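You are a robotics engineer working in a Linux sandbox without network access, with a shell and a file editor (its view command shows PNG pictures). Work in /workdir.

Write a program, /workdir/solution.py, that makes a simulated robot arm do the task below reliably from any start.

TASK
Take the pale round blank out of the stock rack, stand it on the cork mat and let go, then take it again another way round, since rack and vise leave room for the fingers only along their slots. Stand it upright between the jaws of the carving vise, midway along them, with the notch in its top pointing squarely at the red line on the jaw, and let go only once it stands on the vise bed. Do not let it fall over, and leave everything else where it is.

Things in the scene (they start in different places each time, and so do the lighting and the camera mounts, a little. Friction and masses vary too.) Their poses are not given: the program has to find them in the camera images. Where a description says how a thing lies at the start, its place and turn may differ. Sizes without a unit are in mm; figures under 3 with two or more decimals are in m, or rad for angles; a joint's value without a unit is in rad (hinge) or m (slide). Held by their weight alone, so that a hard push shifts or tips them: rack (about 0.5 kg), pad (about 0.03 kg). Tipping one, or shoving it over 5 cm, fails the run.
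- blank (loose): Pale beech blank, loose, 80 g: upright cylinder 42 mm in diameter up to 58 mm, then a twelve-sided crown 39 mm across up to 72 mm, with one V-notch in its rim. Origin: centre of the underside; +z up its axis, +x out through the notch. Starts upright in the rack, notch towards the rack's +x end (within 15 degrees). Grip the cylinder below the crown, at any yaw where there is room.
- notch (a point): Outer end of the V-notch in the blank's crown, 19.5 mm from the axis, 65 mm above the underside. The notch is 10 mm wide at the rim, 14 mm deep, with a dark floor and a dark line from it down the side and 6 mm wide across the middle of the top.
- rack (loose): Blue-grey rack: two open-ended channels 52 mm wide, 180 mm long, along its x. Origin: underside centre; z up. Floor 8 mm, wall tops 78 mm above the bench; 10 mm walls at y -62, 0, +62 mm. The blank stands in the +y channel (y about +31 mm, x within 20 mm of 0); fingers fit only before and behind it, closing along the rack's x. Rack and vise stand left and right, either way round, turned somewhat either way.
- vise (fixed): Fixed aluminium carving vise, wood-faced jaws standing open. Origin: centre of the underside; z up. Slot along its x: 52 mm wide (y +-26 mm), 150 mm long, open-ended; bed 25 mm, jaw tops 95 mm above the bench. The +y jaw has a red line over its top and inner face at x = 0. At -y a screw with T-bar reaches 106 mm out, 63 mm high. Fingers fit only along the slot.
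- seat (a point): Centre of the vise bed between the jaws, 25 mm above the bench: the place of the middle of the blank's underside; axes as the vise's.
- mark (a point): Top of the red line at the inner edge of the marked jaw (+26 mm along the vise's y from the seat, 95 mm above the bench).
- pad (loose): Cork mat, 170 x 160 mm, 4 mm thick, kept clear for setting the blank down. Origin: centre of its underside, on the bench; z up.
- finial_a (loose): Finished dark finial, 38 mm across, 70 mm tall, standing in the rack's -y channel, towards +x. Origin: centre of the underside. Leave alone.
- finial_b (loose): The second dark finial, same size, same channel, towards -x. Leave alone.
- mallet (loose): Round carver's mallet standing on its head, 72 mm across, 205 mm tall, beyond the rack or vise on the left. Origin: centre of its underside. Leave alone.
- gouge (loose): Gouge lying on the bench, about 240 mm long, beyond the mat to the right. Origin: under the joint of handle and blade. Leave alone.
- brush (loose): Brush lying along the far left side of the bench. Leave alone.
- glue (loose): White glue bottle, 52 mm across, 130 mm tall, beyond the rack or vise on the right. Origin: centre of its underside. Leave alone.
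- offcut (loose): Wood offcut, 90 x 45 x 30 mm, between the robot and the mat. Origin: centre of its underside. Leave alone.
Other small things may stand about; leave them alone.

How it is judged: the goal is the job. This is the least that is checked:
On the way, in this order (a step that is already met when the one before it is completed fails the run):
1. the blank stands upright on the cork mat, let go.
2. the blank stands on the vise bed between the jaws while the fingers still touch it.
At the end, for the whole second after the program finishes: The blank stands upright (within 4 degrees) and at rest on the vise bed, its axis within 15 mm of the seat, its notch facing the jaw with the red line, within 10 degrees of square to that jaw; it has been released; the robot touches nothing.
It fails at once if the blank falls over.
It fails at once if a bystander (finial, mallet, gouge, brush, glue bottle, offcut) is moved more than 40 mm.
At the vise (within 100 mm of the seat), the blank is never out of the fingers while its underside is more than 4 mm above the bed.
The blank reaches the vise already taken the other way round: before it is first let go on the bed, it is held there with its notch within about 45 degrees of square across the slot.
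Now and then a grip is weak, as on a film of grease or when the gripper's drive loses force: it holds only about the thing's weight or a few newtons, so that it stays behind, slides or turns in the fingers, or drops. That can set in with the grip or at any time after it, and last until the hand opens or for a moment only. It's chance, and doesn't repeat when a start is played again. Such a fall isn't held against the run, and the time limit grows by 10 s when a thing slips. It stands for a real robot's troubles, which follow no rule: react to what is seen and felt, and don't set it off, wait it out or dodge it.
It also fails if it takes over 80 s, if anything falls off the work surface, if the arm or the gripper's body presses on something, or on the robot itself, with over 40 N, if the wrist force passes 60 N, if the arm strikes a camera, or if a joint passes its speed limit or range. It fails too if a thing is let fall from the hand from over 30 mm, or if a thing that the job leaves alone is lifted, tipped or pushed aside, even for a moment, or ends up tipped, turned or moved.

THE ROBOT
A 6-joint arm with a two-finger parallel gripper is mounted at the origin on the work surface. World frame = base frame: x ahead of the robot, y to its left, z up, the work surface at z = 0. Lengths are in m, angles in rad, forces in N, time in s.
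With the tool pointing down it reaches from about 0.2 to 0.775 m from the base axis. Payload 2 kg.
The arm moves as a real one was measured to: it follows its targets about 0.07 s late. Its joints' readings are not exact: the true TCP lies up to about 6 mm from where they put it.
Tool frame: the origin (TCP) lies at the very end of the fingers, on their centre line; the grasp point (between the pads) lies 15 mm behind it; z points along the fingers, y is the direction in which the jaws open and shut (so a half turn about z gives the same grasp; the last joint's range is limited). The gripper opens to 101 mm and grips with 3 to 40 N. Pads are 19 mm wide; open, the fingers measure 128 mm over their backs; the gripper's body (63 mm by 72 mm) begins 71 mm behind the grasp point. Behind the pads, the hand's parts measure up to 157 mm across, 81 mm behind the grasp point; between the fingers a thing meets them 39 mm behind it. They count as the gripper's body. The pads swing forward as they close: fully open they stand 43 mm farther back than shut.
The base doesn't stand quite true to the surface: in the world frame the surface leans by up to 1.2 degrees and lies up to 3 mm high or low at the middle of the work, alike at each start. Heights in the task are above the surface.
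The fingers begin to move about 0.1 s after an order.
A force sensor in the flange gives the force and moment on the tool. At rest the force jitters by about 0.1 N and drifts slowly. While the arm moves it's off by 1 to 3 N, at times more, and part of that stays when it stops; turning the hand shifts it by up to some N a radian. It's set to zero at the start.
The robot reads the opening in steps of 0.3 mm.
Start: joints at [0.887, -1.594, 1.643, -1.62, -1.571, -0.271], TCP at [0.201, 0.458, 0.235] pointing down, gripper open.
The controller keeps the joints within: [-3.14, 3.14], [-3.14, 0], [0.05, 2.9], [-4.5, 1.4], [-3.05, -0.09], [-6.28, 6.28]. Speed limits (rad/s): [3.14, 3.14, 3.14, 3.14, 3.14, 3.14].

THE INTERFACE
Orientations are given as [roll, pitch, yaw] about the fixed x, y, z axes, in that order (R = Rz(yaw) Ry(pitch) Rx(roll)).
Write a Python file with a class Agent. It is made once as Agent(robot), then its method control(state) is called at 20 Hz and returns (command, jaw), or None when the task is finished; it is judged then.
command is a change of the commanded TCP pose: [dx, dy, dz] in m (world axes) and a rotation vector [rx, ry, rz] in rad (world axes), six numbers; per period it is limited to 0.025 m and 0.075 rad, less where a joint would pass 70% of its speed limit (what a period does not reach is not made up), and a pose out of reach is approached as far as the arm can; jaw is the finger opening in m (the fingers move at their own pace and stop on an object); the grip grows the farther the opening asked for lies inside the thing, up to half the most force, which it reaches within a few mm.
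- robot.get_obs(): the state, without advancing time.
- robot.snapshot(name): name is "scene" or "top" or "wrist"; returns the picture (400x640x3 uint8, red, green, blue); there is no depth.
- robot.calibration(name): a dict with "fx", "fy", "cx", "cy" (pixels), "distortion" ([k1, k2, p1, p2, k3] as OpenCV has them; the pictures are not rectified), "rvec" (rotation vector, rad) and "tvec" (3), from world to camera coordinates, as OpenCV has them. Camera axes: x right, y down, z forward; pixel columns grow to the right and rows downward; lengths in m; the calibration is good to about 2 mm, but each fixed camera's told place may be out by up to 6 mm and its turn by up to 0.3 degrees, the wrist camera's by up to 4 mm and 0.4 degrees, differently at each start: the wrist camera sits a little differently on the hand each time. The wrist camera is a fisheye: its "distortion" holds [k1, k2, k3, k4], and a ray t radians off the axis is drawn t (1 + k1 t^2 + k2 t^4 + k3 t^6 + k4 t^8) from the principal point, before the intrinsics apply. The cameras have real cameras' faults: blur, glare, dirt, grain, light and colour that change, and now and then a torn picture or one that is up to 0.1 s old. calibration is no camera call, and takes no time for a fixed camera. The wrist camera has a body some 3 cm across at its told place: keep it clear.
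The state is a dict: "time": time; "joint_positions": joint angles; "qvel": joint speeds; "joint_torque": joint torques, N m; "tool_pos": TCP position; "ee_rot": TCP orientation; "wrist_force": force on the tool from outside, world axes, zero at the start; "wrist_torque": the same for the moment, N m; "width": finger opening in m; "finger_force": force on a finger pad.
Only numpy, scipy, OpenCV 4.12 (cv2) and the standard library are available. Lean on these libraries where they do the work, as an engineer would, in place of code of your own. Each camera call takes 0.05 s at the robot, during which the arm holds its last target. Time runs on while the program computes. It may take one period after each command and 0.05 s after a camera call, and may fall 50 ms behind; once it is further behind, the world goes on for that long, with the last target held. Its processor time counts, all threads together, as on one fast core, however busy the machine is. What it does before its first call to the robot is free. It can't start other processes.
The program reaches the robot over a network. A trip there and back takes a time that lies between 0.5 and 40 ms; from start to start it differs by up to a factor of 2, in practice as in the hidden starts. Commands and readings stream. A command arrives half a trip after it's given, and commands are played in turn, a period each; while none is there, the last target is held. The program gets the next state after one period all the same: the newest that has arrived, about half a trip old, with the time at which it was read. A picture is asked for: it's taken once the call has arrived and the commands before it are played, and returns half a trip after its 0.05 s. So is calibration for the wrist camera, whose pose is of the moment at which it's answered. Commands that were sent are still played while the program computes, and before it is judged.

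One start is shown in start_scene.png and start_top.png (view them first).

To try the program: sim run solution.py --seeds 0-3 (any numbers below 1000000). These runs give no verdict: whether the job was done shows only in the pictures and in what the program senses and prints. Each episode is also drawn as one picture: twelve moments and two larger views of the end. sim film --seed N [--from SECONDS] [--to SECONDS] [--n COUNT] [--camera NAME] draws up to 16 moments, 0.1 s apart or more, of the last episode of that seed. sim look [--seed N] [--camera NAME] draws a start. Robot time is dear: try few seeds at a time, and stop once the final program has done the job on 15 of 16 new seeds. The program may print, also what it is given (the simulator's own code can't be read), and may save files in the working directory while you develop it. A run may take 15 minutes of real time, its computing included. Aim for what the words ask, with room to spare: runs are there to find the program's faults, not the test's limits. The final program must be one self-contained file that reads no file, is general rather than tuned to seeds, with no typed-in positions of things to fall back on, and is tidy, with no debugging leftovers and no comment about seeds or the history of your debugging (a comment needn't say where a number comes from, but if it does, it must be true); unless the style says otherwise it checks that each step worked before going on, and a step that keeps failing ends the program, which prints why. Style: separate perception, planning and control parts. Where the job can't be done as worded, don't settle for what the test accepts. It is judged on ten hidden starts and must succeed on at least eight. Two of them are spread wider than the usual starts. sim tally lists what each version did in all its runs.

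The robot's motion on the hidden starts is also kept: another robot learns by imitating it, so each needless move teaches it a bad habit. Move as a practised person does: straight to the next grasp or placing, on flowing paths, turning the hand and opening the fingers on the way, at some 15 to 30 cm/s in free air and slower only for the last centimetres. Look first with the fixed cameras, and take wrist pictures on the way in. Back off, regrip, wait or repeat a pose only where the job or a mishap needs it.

View /workdir/start_scene.png

View /workdir/start_top.png

```bash
cd /workdir; ls -la; sim --help; sim run --help; sim look --help; sim film --help; nproc; python3 -V
```

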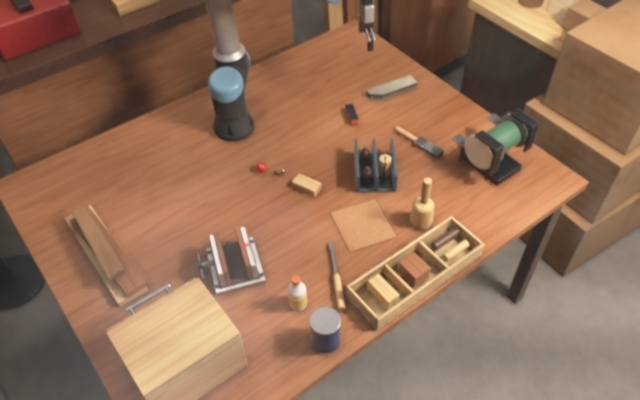

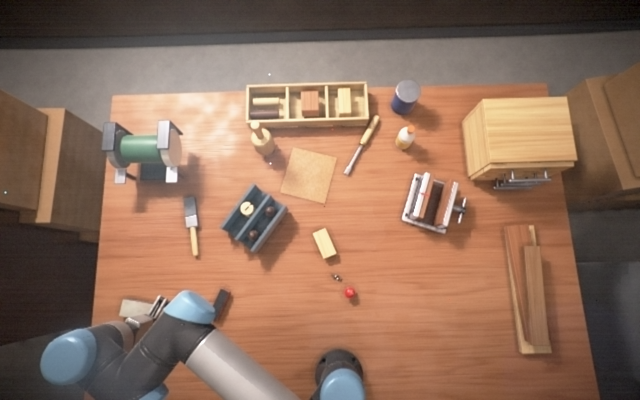

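```text
total 560
drwxr-xr-x  3 agent agent   4096 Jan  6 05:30 .
drwxr-xr-x 23 root  root    4096 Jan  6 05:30 ..
drwxr-xr-x  2 agent agent   4096 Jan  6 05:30 pics
-rw-r--r--  1 agent agent 266022 Jan  1  1970 start_scene.png
-rw-r--r--  1 agent agent 291206 Jan  1  1970 start_top.png
usage: sim [-h] {run,look,film,tally} ...

positional arguments:
  {run,look,film,tally}

options:
  -h, --help            show this help message and exit
usage: sim run [-h] [--seeds SEEDS] [--film] program

positional arguments:
  program

options:
  -h, --help     show this help message and exit
  --seeds SEEDS
  --film
usage: sim look [-h] [--seed SEED] [--camera CAMERA]

options:
  -h, --help       show this help message and exit
  --seed SEED
  --camera CAMERA
usage: sim film [-h] [--seed SEED] [--from START] [--to STOP] [--n N]
                [--camera CAMERA]

options:
  -h, --help       show this help message and exit
  --seed SEED
  --from START
  --to STOP
  --n N
  --camera CAMERA
4
Python 3.13.15
```

```bash
cd /workdir; mkdir -p dev data; cat > dev/grab.py <<'E'
import numpy as np, cv2, pickle, time, os
class Agent:
    def __init__(s, robot):
        s.r=robot
        d={'obs':robot.get_obs()}
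        for n in ('top','scene','wrist'):
            d[n]=[robot.snapshot(n) for _ in range(3)]
            d[n+'_cal']=robot.calibration(n)
        d['obs2']=robot.get_obs()
        k=len([f for f in os.listdir('/workdir/data') if f.startswith('start')])
        pickle.dump(d,open(f'/workdir/data/start{k}.pkl','wb'))
        print(k,{a:b for a,b in d.items() if a.endswith('cal') or a.startswith('obs')})
    def control(s,st): return None
E
sim run dev/grab.py --seeds 0-1; ls data pics; sim look --seed 2 --camera wrist; sim tally
```

```text
seed 0: ran (1.9 s)
  peaks (forces smoothed over 0.04 s; joint_speed as a share of its limit): {'wrist_N': 0.03, 'joint_speed': 0.0}
  printed:
    0 {'obs': {'time': 0.0, 'joint_positions': array([ 0.886692, -1.5939  ,  1.643424, -1.6203  , -1.5708  , -0.27132 ]), 'qvel': array([ 0.00119697, -0.00031395, -0.00207747, -0.0013998 , -0.00152632,
           -0.00027397]), 'joint_torque': array([-5.86295864e-02, -2.16385035e+01, -2.25157466e+01, -2.40355652e+00,
           -1.44350279e-02,  1.67026938e-03]), 'tool_pos': array([0.20057372, 0.45799057, 0.23498207]), 'ee_rot': array([-3.14159074e+00,  2.05676309e-05,  1.15801200e+00]), 'wrist_force': array([0., 0., 0.]), 'wrist_torque': array([-6.89360063e-05, -9.69951632e-04,  5.86733829e-04]), 'finger_force': 0.0, 'width': 0.100804}, 'top_cal': {'fx': 366.26666666666665, 'fy': 366.26666666666665, 'cx': 319.5, 'cy': 199.5, 'distortion': array([-0.05,  0.06,  0.  ,  0.  ,  0.  ]), 'rvec': array([ 2.07178186, -2.12610839,  0.22287182]), 'tvec': array([0.03259795, 0.56625903, 1.10216732])}, 'scene_cal': {'fx': 606.6, 'fy': 606.6, 'cx': 328.2, 'cy': 203.1, 'distortion': array([0.0331, 0.    , 0.    , 0.    , 0.    ]), 'rvec': array([ 2.20780703,  1.09825566, -0.39807314]), 'tvec': array([-0.36207811, -0.25832688,  2.28326896])}, 'wrist_cal': {'fx': 152.5, 'fy': 152.2, 'cx': 320.5, 'cy': 197.15, 'distortion': array([ 0.1013, -0.0175,  0.    ,  0.    ]), 'rvec': array([-2.65953794,  0.55716796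,  0.12126282]), 'tvec': array([0.02359925, 0.3718212 , 0.61975641])}, 'obs2': {'time': 0.5917, 'joint_positions': array([ 0.886692, -1.5939  ,  1.6434  , -1.6203  , -1.570812, -0.27132 ]), 'qvel': array([-0.00129405,  0.00102231,  0.00082684,  0.00131456, -0.00127629,
            0.00171036]), 'joint_torque': array([-5.84289329e-02, -2.16464978e+01, -2.25139533e+01, -2.40118492e+00,
           -1.34992441e-02, -1.59628935e-03]), 'tool_pos': array([0.20058218, 0.45799461, 0.23499387]), 'ee_rot': array([3.14157657e+00, 6.61640158e-07, 1.15801200e+00]), 'wrist_force': array([-0.11504768,  0.14840371, -0.08081057]), 'wrist_torque': array([ 0.01752196, -0.01169357,  0.00601345]), 'finger_force': 0.0, 'width': 0.100804}}
seed 1: ran (1.92 s)
  peaks (forces smoothed over 0.04 s; joint_speed as a share of its limit): {'wrist_N': 0.03, 'joint_speed': 0.0}
  printed:
    1 {'obs': {'time': 0.0, 'joint_positions': array([ 0.886704, -1.5939  ,  1.6434  , -1.620312, -1.5708  , -0.271296]), 'qvel': array([-0.00022137,  0.00068588, -0.00177496, -0.00063154,  0.00242047,
            0.00151564]), 'joint_torque': array([-5.76947599e-02, -2.16441564e+01, -2.25136130e+01, -2.40291632e+00,
           -9.67135974e-03,  3.96033878e-03]), 'tool_pos': array([0.20057611, 0.45800264, 0.23499507]), 'ee_rot': array([ 3.14158491e+00, -1.41156018e-05,  1.15800000e+00]), 'wrist_force': array([0., 0., 0.]), 'wrist_torque': array([0.01124229, 0.00749443, 0.00423622]), 'finger_force': 0.0, 'width': 0.100804}, 'top_cal': {'fx': 366.26666666666665, 'fy': 366.26666666666665, 'cx': 319.5, 'cy': 199.5, 'distortion': array([-0.05,  0.06,  0.  ,  0.  ,  0.  ]), 'rvec': array([ 2.04876775, -2.13505837,  0.22412426]), 'tvec': array([0.05623613, 0.56142318, 1.12216738])}, 'scene_cal': {'fx': 606.6, 'fy': 606.6, 'cx': 328.2, 'cy': 203.1, 'distortion': array([0.0331, 0.    , 0.    , 0.    , 0.    ]), 'rvec': array([ 2.19690704,  1.07820044, -0.39505968]), 'tvec': array([-0.37514197, -0.25479992,  2.26435071])},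 'wrist_cal': {'fx': 152.5, 'fy': 152.2, 'cx': 320.5, 'cy': 197.15, 'distortion': array([ 0.1013, -0.0175,  0.    ,  0.    ]), 'rvec': array([-2.65953788,  0.55716786,  0.12126295]), 'tvec': array([0.02360122, 0.37182118, 0.61975711])}, 'obs2': {'time': 0.6167, 'joint_positions': array([ 0.886704, -1.5939  ,  1.6434  , -1.6203  , -1.5708  , -0.271296]), 'qvel': array([-0.00123336,  0.00151138,  0.00076994,  0.001158  , -0.00095645,
            0.0004334 ]), 'joint_torque': array([-6.24141927e-02, -2.16545778e+01, -2.25173482e+01, -2.40092142e+00,
           -2.15933773e-02,  4.79020101e-03]), 'tool_pos': array([0.20057358, 0.45799954, 0.23499387]), 'ee_rot': array([ 3.14158813e+00, -2.55450898e-06,  1.15800000e+00]), 'wrist_force': array([ 0.01666324, -0.04615464,  0.06935933]), 'wrist_torque': array([ 0.01022187, -0.00369991, -0.00211414]), 'finger_force': 0.0, 'width': 0.100804}}
2 run
data:
start0.pkl
start1.pkl

pics:
picture: /workdir/pics/look_1.png
version 1, dev/grab.py: 2 runs, on seeds 0-1; peak wrist force 0 N, highest fall 0 mm, largest shift of a thing to be left alone 0 mm
The program as it stands hasn't run.
```

```bash
cd /workdir; for s in 2 3 4 5 6 7 8 9 10 11 12 13; do sim look --seed $s --camera top; done; cat > dev/v.py <<'E'
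import pickle,cv2,numpy as np
from scipy.spatial.transform import Rotation as R
np.set_printoptions(precision=4,suppress=True)
d=pickle.load(open('data/start0.pkl','rb'))
for n in('top','scene','wrist'):
    c=d[n+'_cal'];Rm=R.from_rotvec(c['rvec']).as_matrix();print(n,-Rm.T@c['tvec']);print(Rm.T)
Rt=R.from_euler('xyz',d['obs']['ee_rot']).as_matrix();print('cam in tool',Rt.T@(-Rm.T@c['tvec']-d['obs']['tool_pos']));print(Rt.T@Rm.T)
cv2.imwrite('pics/a.png',cv2.resize(d['top'][0][100:300,190:500,::-1],None,fx=4,fy=4,interpolation=cv2.INTER_CUBIC))
cv2.imwrite('pics/b.png',cv2.resize(d['wrist'][0][:,:,::-1],None,fx=2,fy=2,interpolation=cv2.INTER_CUBIC))
E
python3 dev/v.py; python3 -c "
import cv2;print(cv2.imread('pics/look_2.png').shape)"
```

View /workdir/pics/a.png

View /workdir/pics/b.png

```text
picture: /workdir/pics/look_2.png
picture: /workdir/pics/look_3.png
picture: /workdir/pics/look_4.png
picture: /workdir/pics/look_5.png
picture: /workdir/pics/look_6.png
picture: /workdir/pics/look_7.png
picture: /workdir/pics/look_8.png
picture: /workdir/pics/look_9.png
picture: /workdir/pics/look_10.png
picture: /workdir/pics/look_11.png
picture: /workdir/pics/look_12.png
picture: /workdir/pics/look_13.png
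top [0.3099 0.0088 1.2002]
[[-0.0244 -0.9751  0.2205]
 [-0.9996  0.0268  0.0078]
 [-0.0135 -0.2203 -0.9753]]
scene [ 1.557  -0.7522  1.556 ]
[[ 0.6063  0.6038 -0.5174]
 [ 0.7951 -0.4519  0.4044]
 [ 0.0104 -0.6567 -0.7541]]
wrist [0.2176 0.5561 0.4078]
[[ 0.916  -0.3648 -0.1672]
 [-0.4013 -0.8322 -0.3827]
 [ 0.0005  0.4176 -0.9086]]
cam in tool [ 0.0967 -0.0237 -0.1729]
[[-0.0001 -0.9086 -0.4176]
 [ 1.     -0.0003  0.0004]
 [-0.0005 -0.4176  0.9086]]
(400, 640, 3)
```

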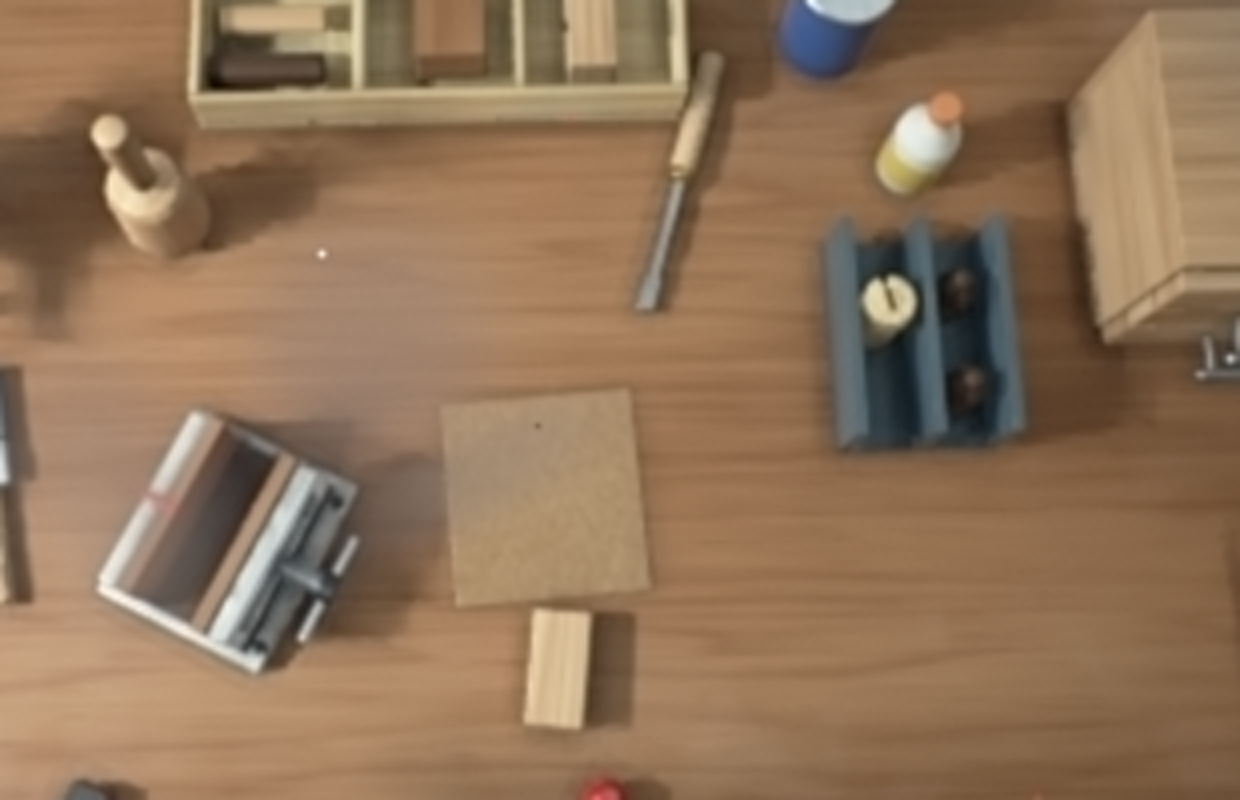

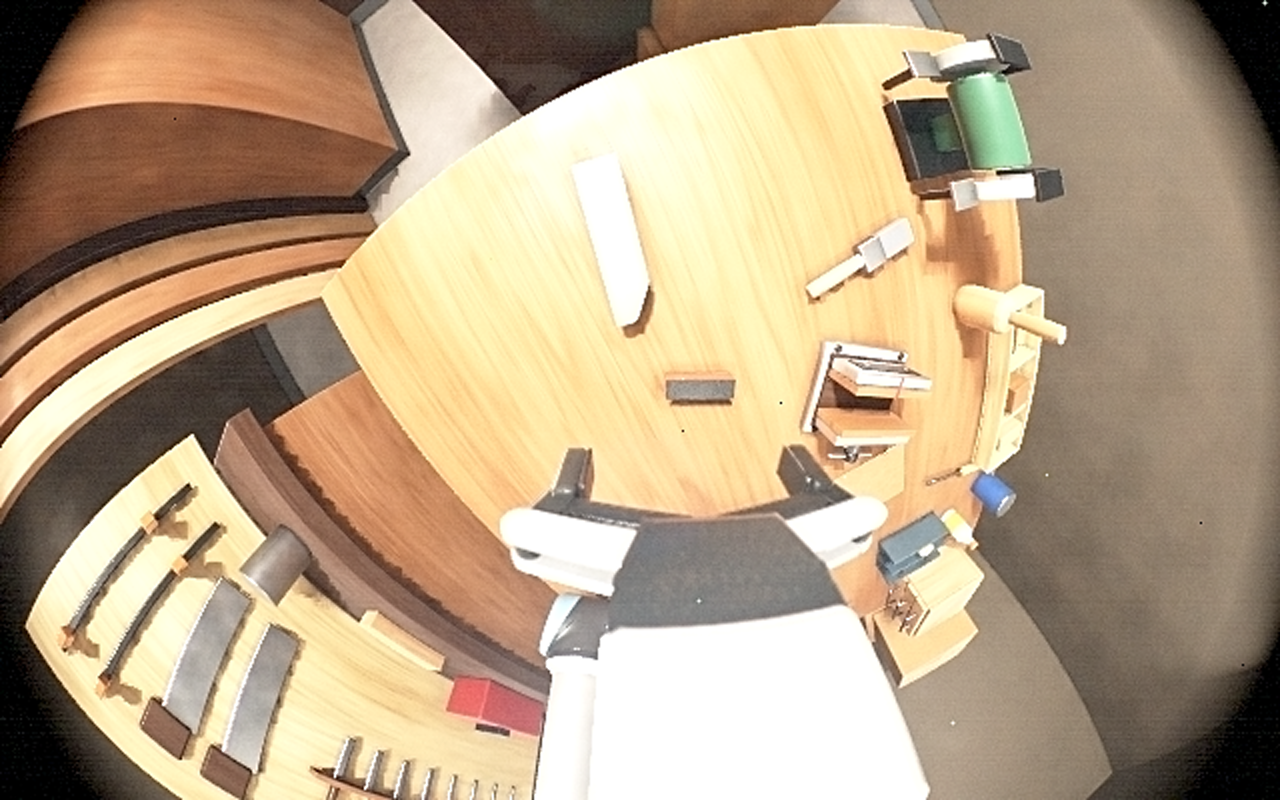

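```bash
cd /workdir; python3 -c "
import cv2,numpy as np
ims=[cv2.resize(cv2.imread(f'pics/look_{i}.png')[90:310,160:510],None,fx=1.7,fy=1.7,interpolation=cv2.INTER_CUBIC) for i in range(2,14)]
cv2.imwrite('pics/a.png',np.vstack([np.hstack(ims[i:i+3]) for i in range(0,12,3)]))"
```

View /workdir/pics/a.png

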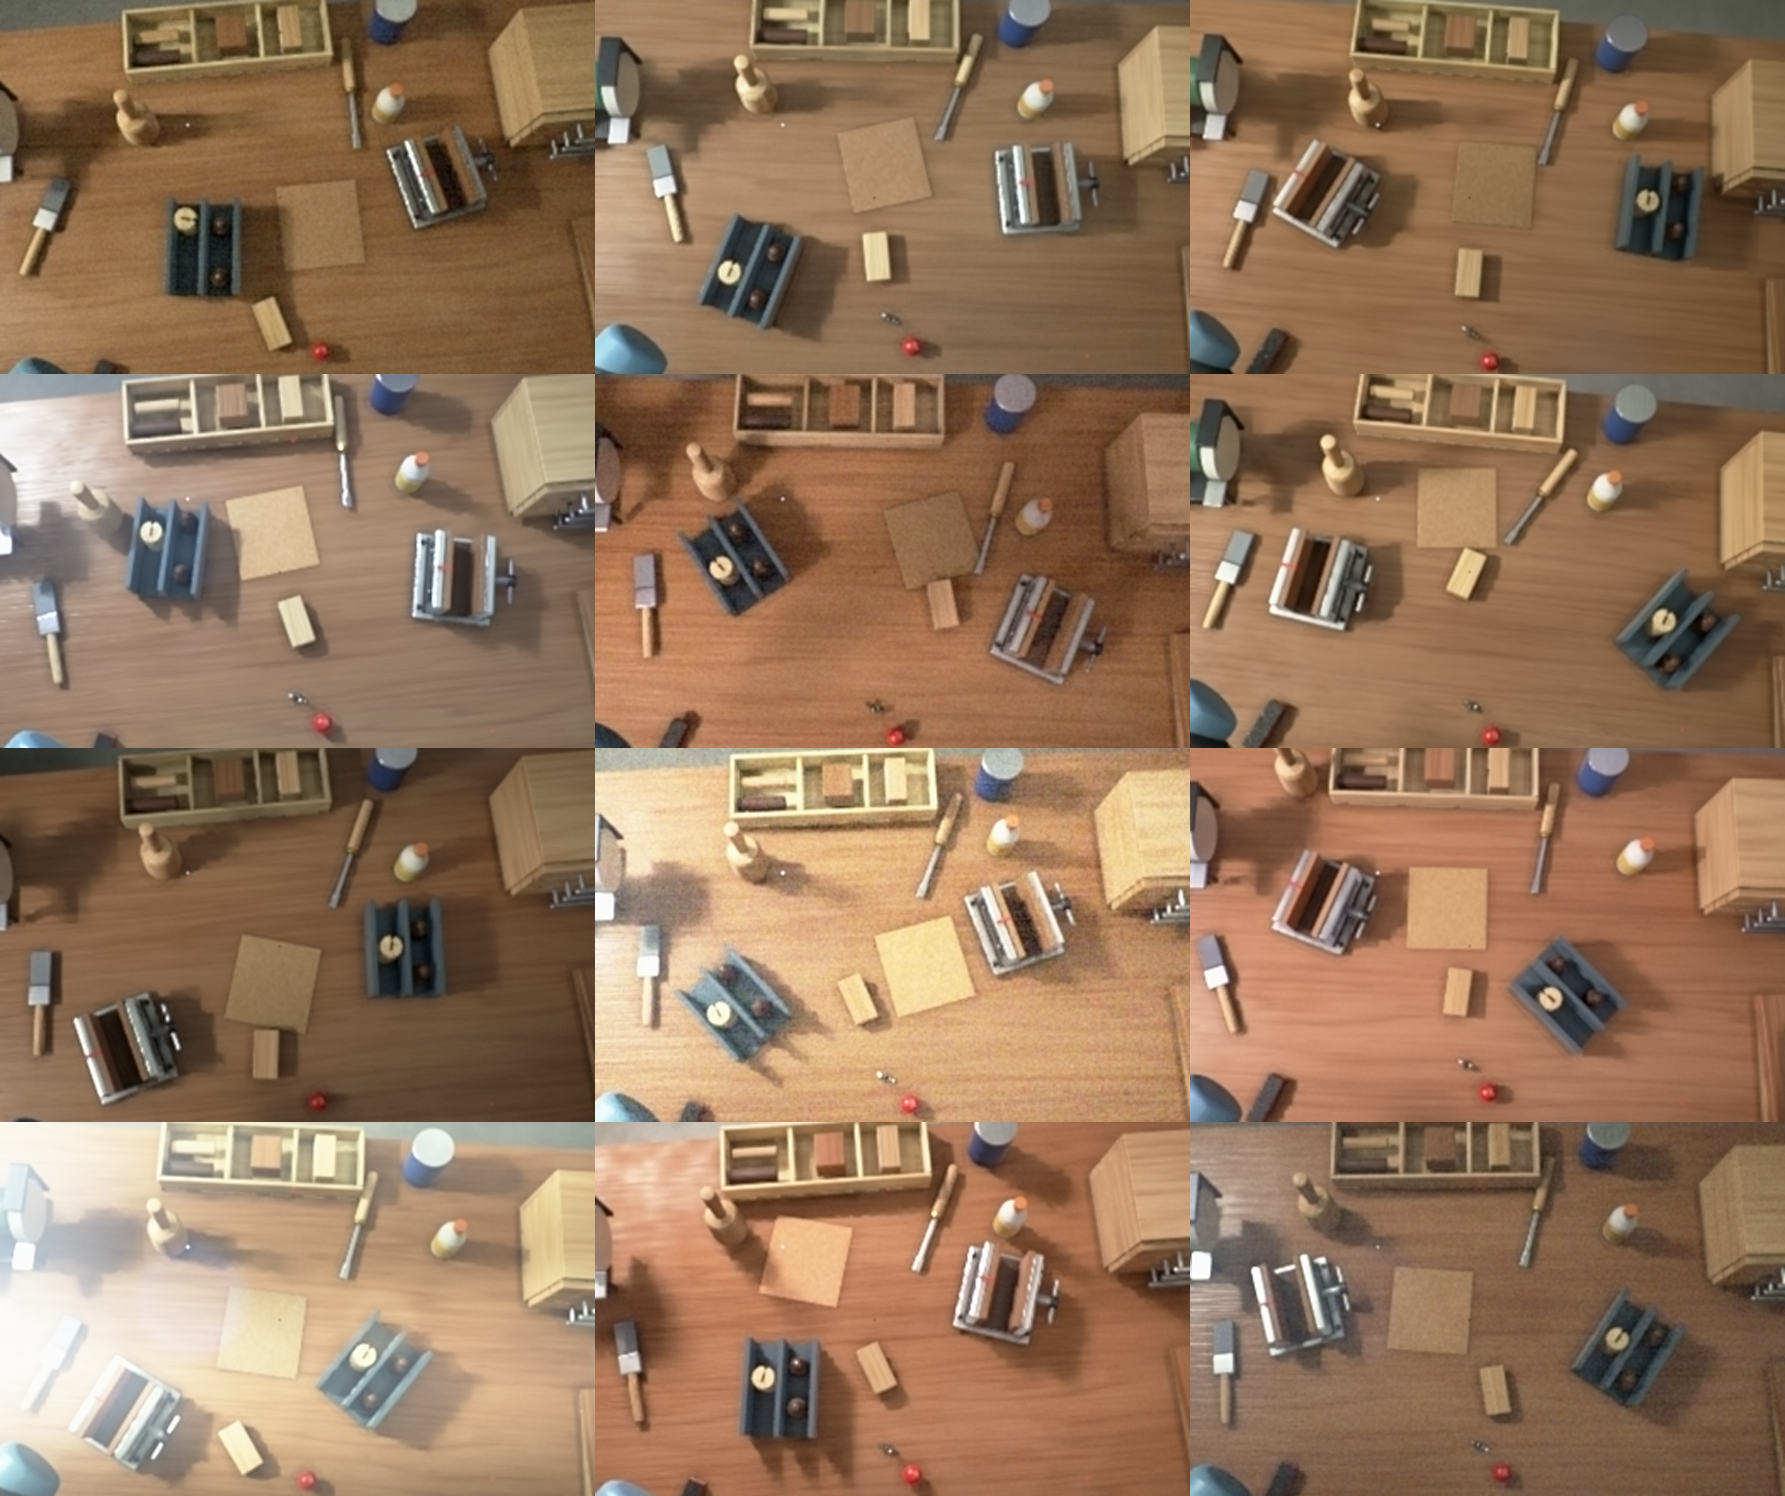

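```bash
cd /workdir; mkdir -p looks; for i in $(seq 2 13); do cp pics/look_$i.png looks/top_$i.png; done; time (for s in $(seq 14 70); do f=$(sim look --seed $s --camera top | sed 's/picture: //'); mv $f looks/top_$s.png; done); python3 -c "
import cv2,numpy as np
ims=[cv2.imread(f'looks/top_{i}.png')[90:310,160:510] for i in range(14,44)]
cv2.imwrite('pics/a.png',np.vstack([np.hstack(ims[i:i+5]) for i in range(0,30,5)]))
a=cv2.imread('looks/top_2.png')[195:275,240:320];b=cv2.imread('looks/top_3.png')[205:285,210:290]
cv2.imwrite('pics/b.png',cv2.resize(np.hstack([a,b]),None,fx=8,fy=8,interpolation=cv2.INTER_CUBIC))"
```

View /workdir/pics/a.png

View /workdir/pics/b.png

```text

real	3m34.986s
user	0m2.249s
sys	0m0.579s
```

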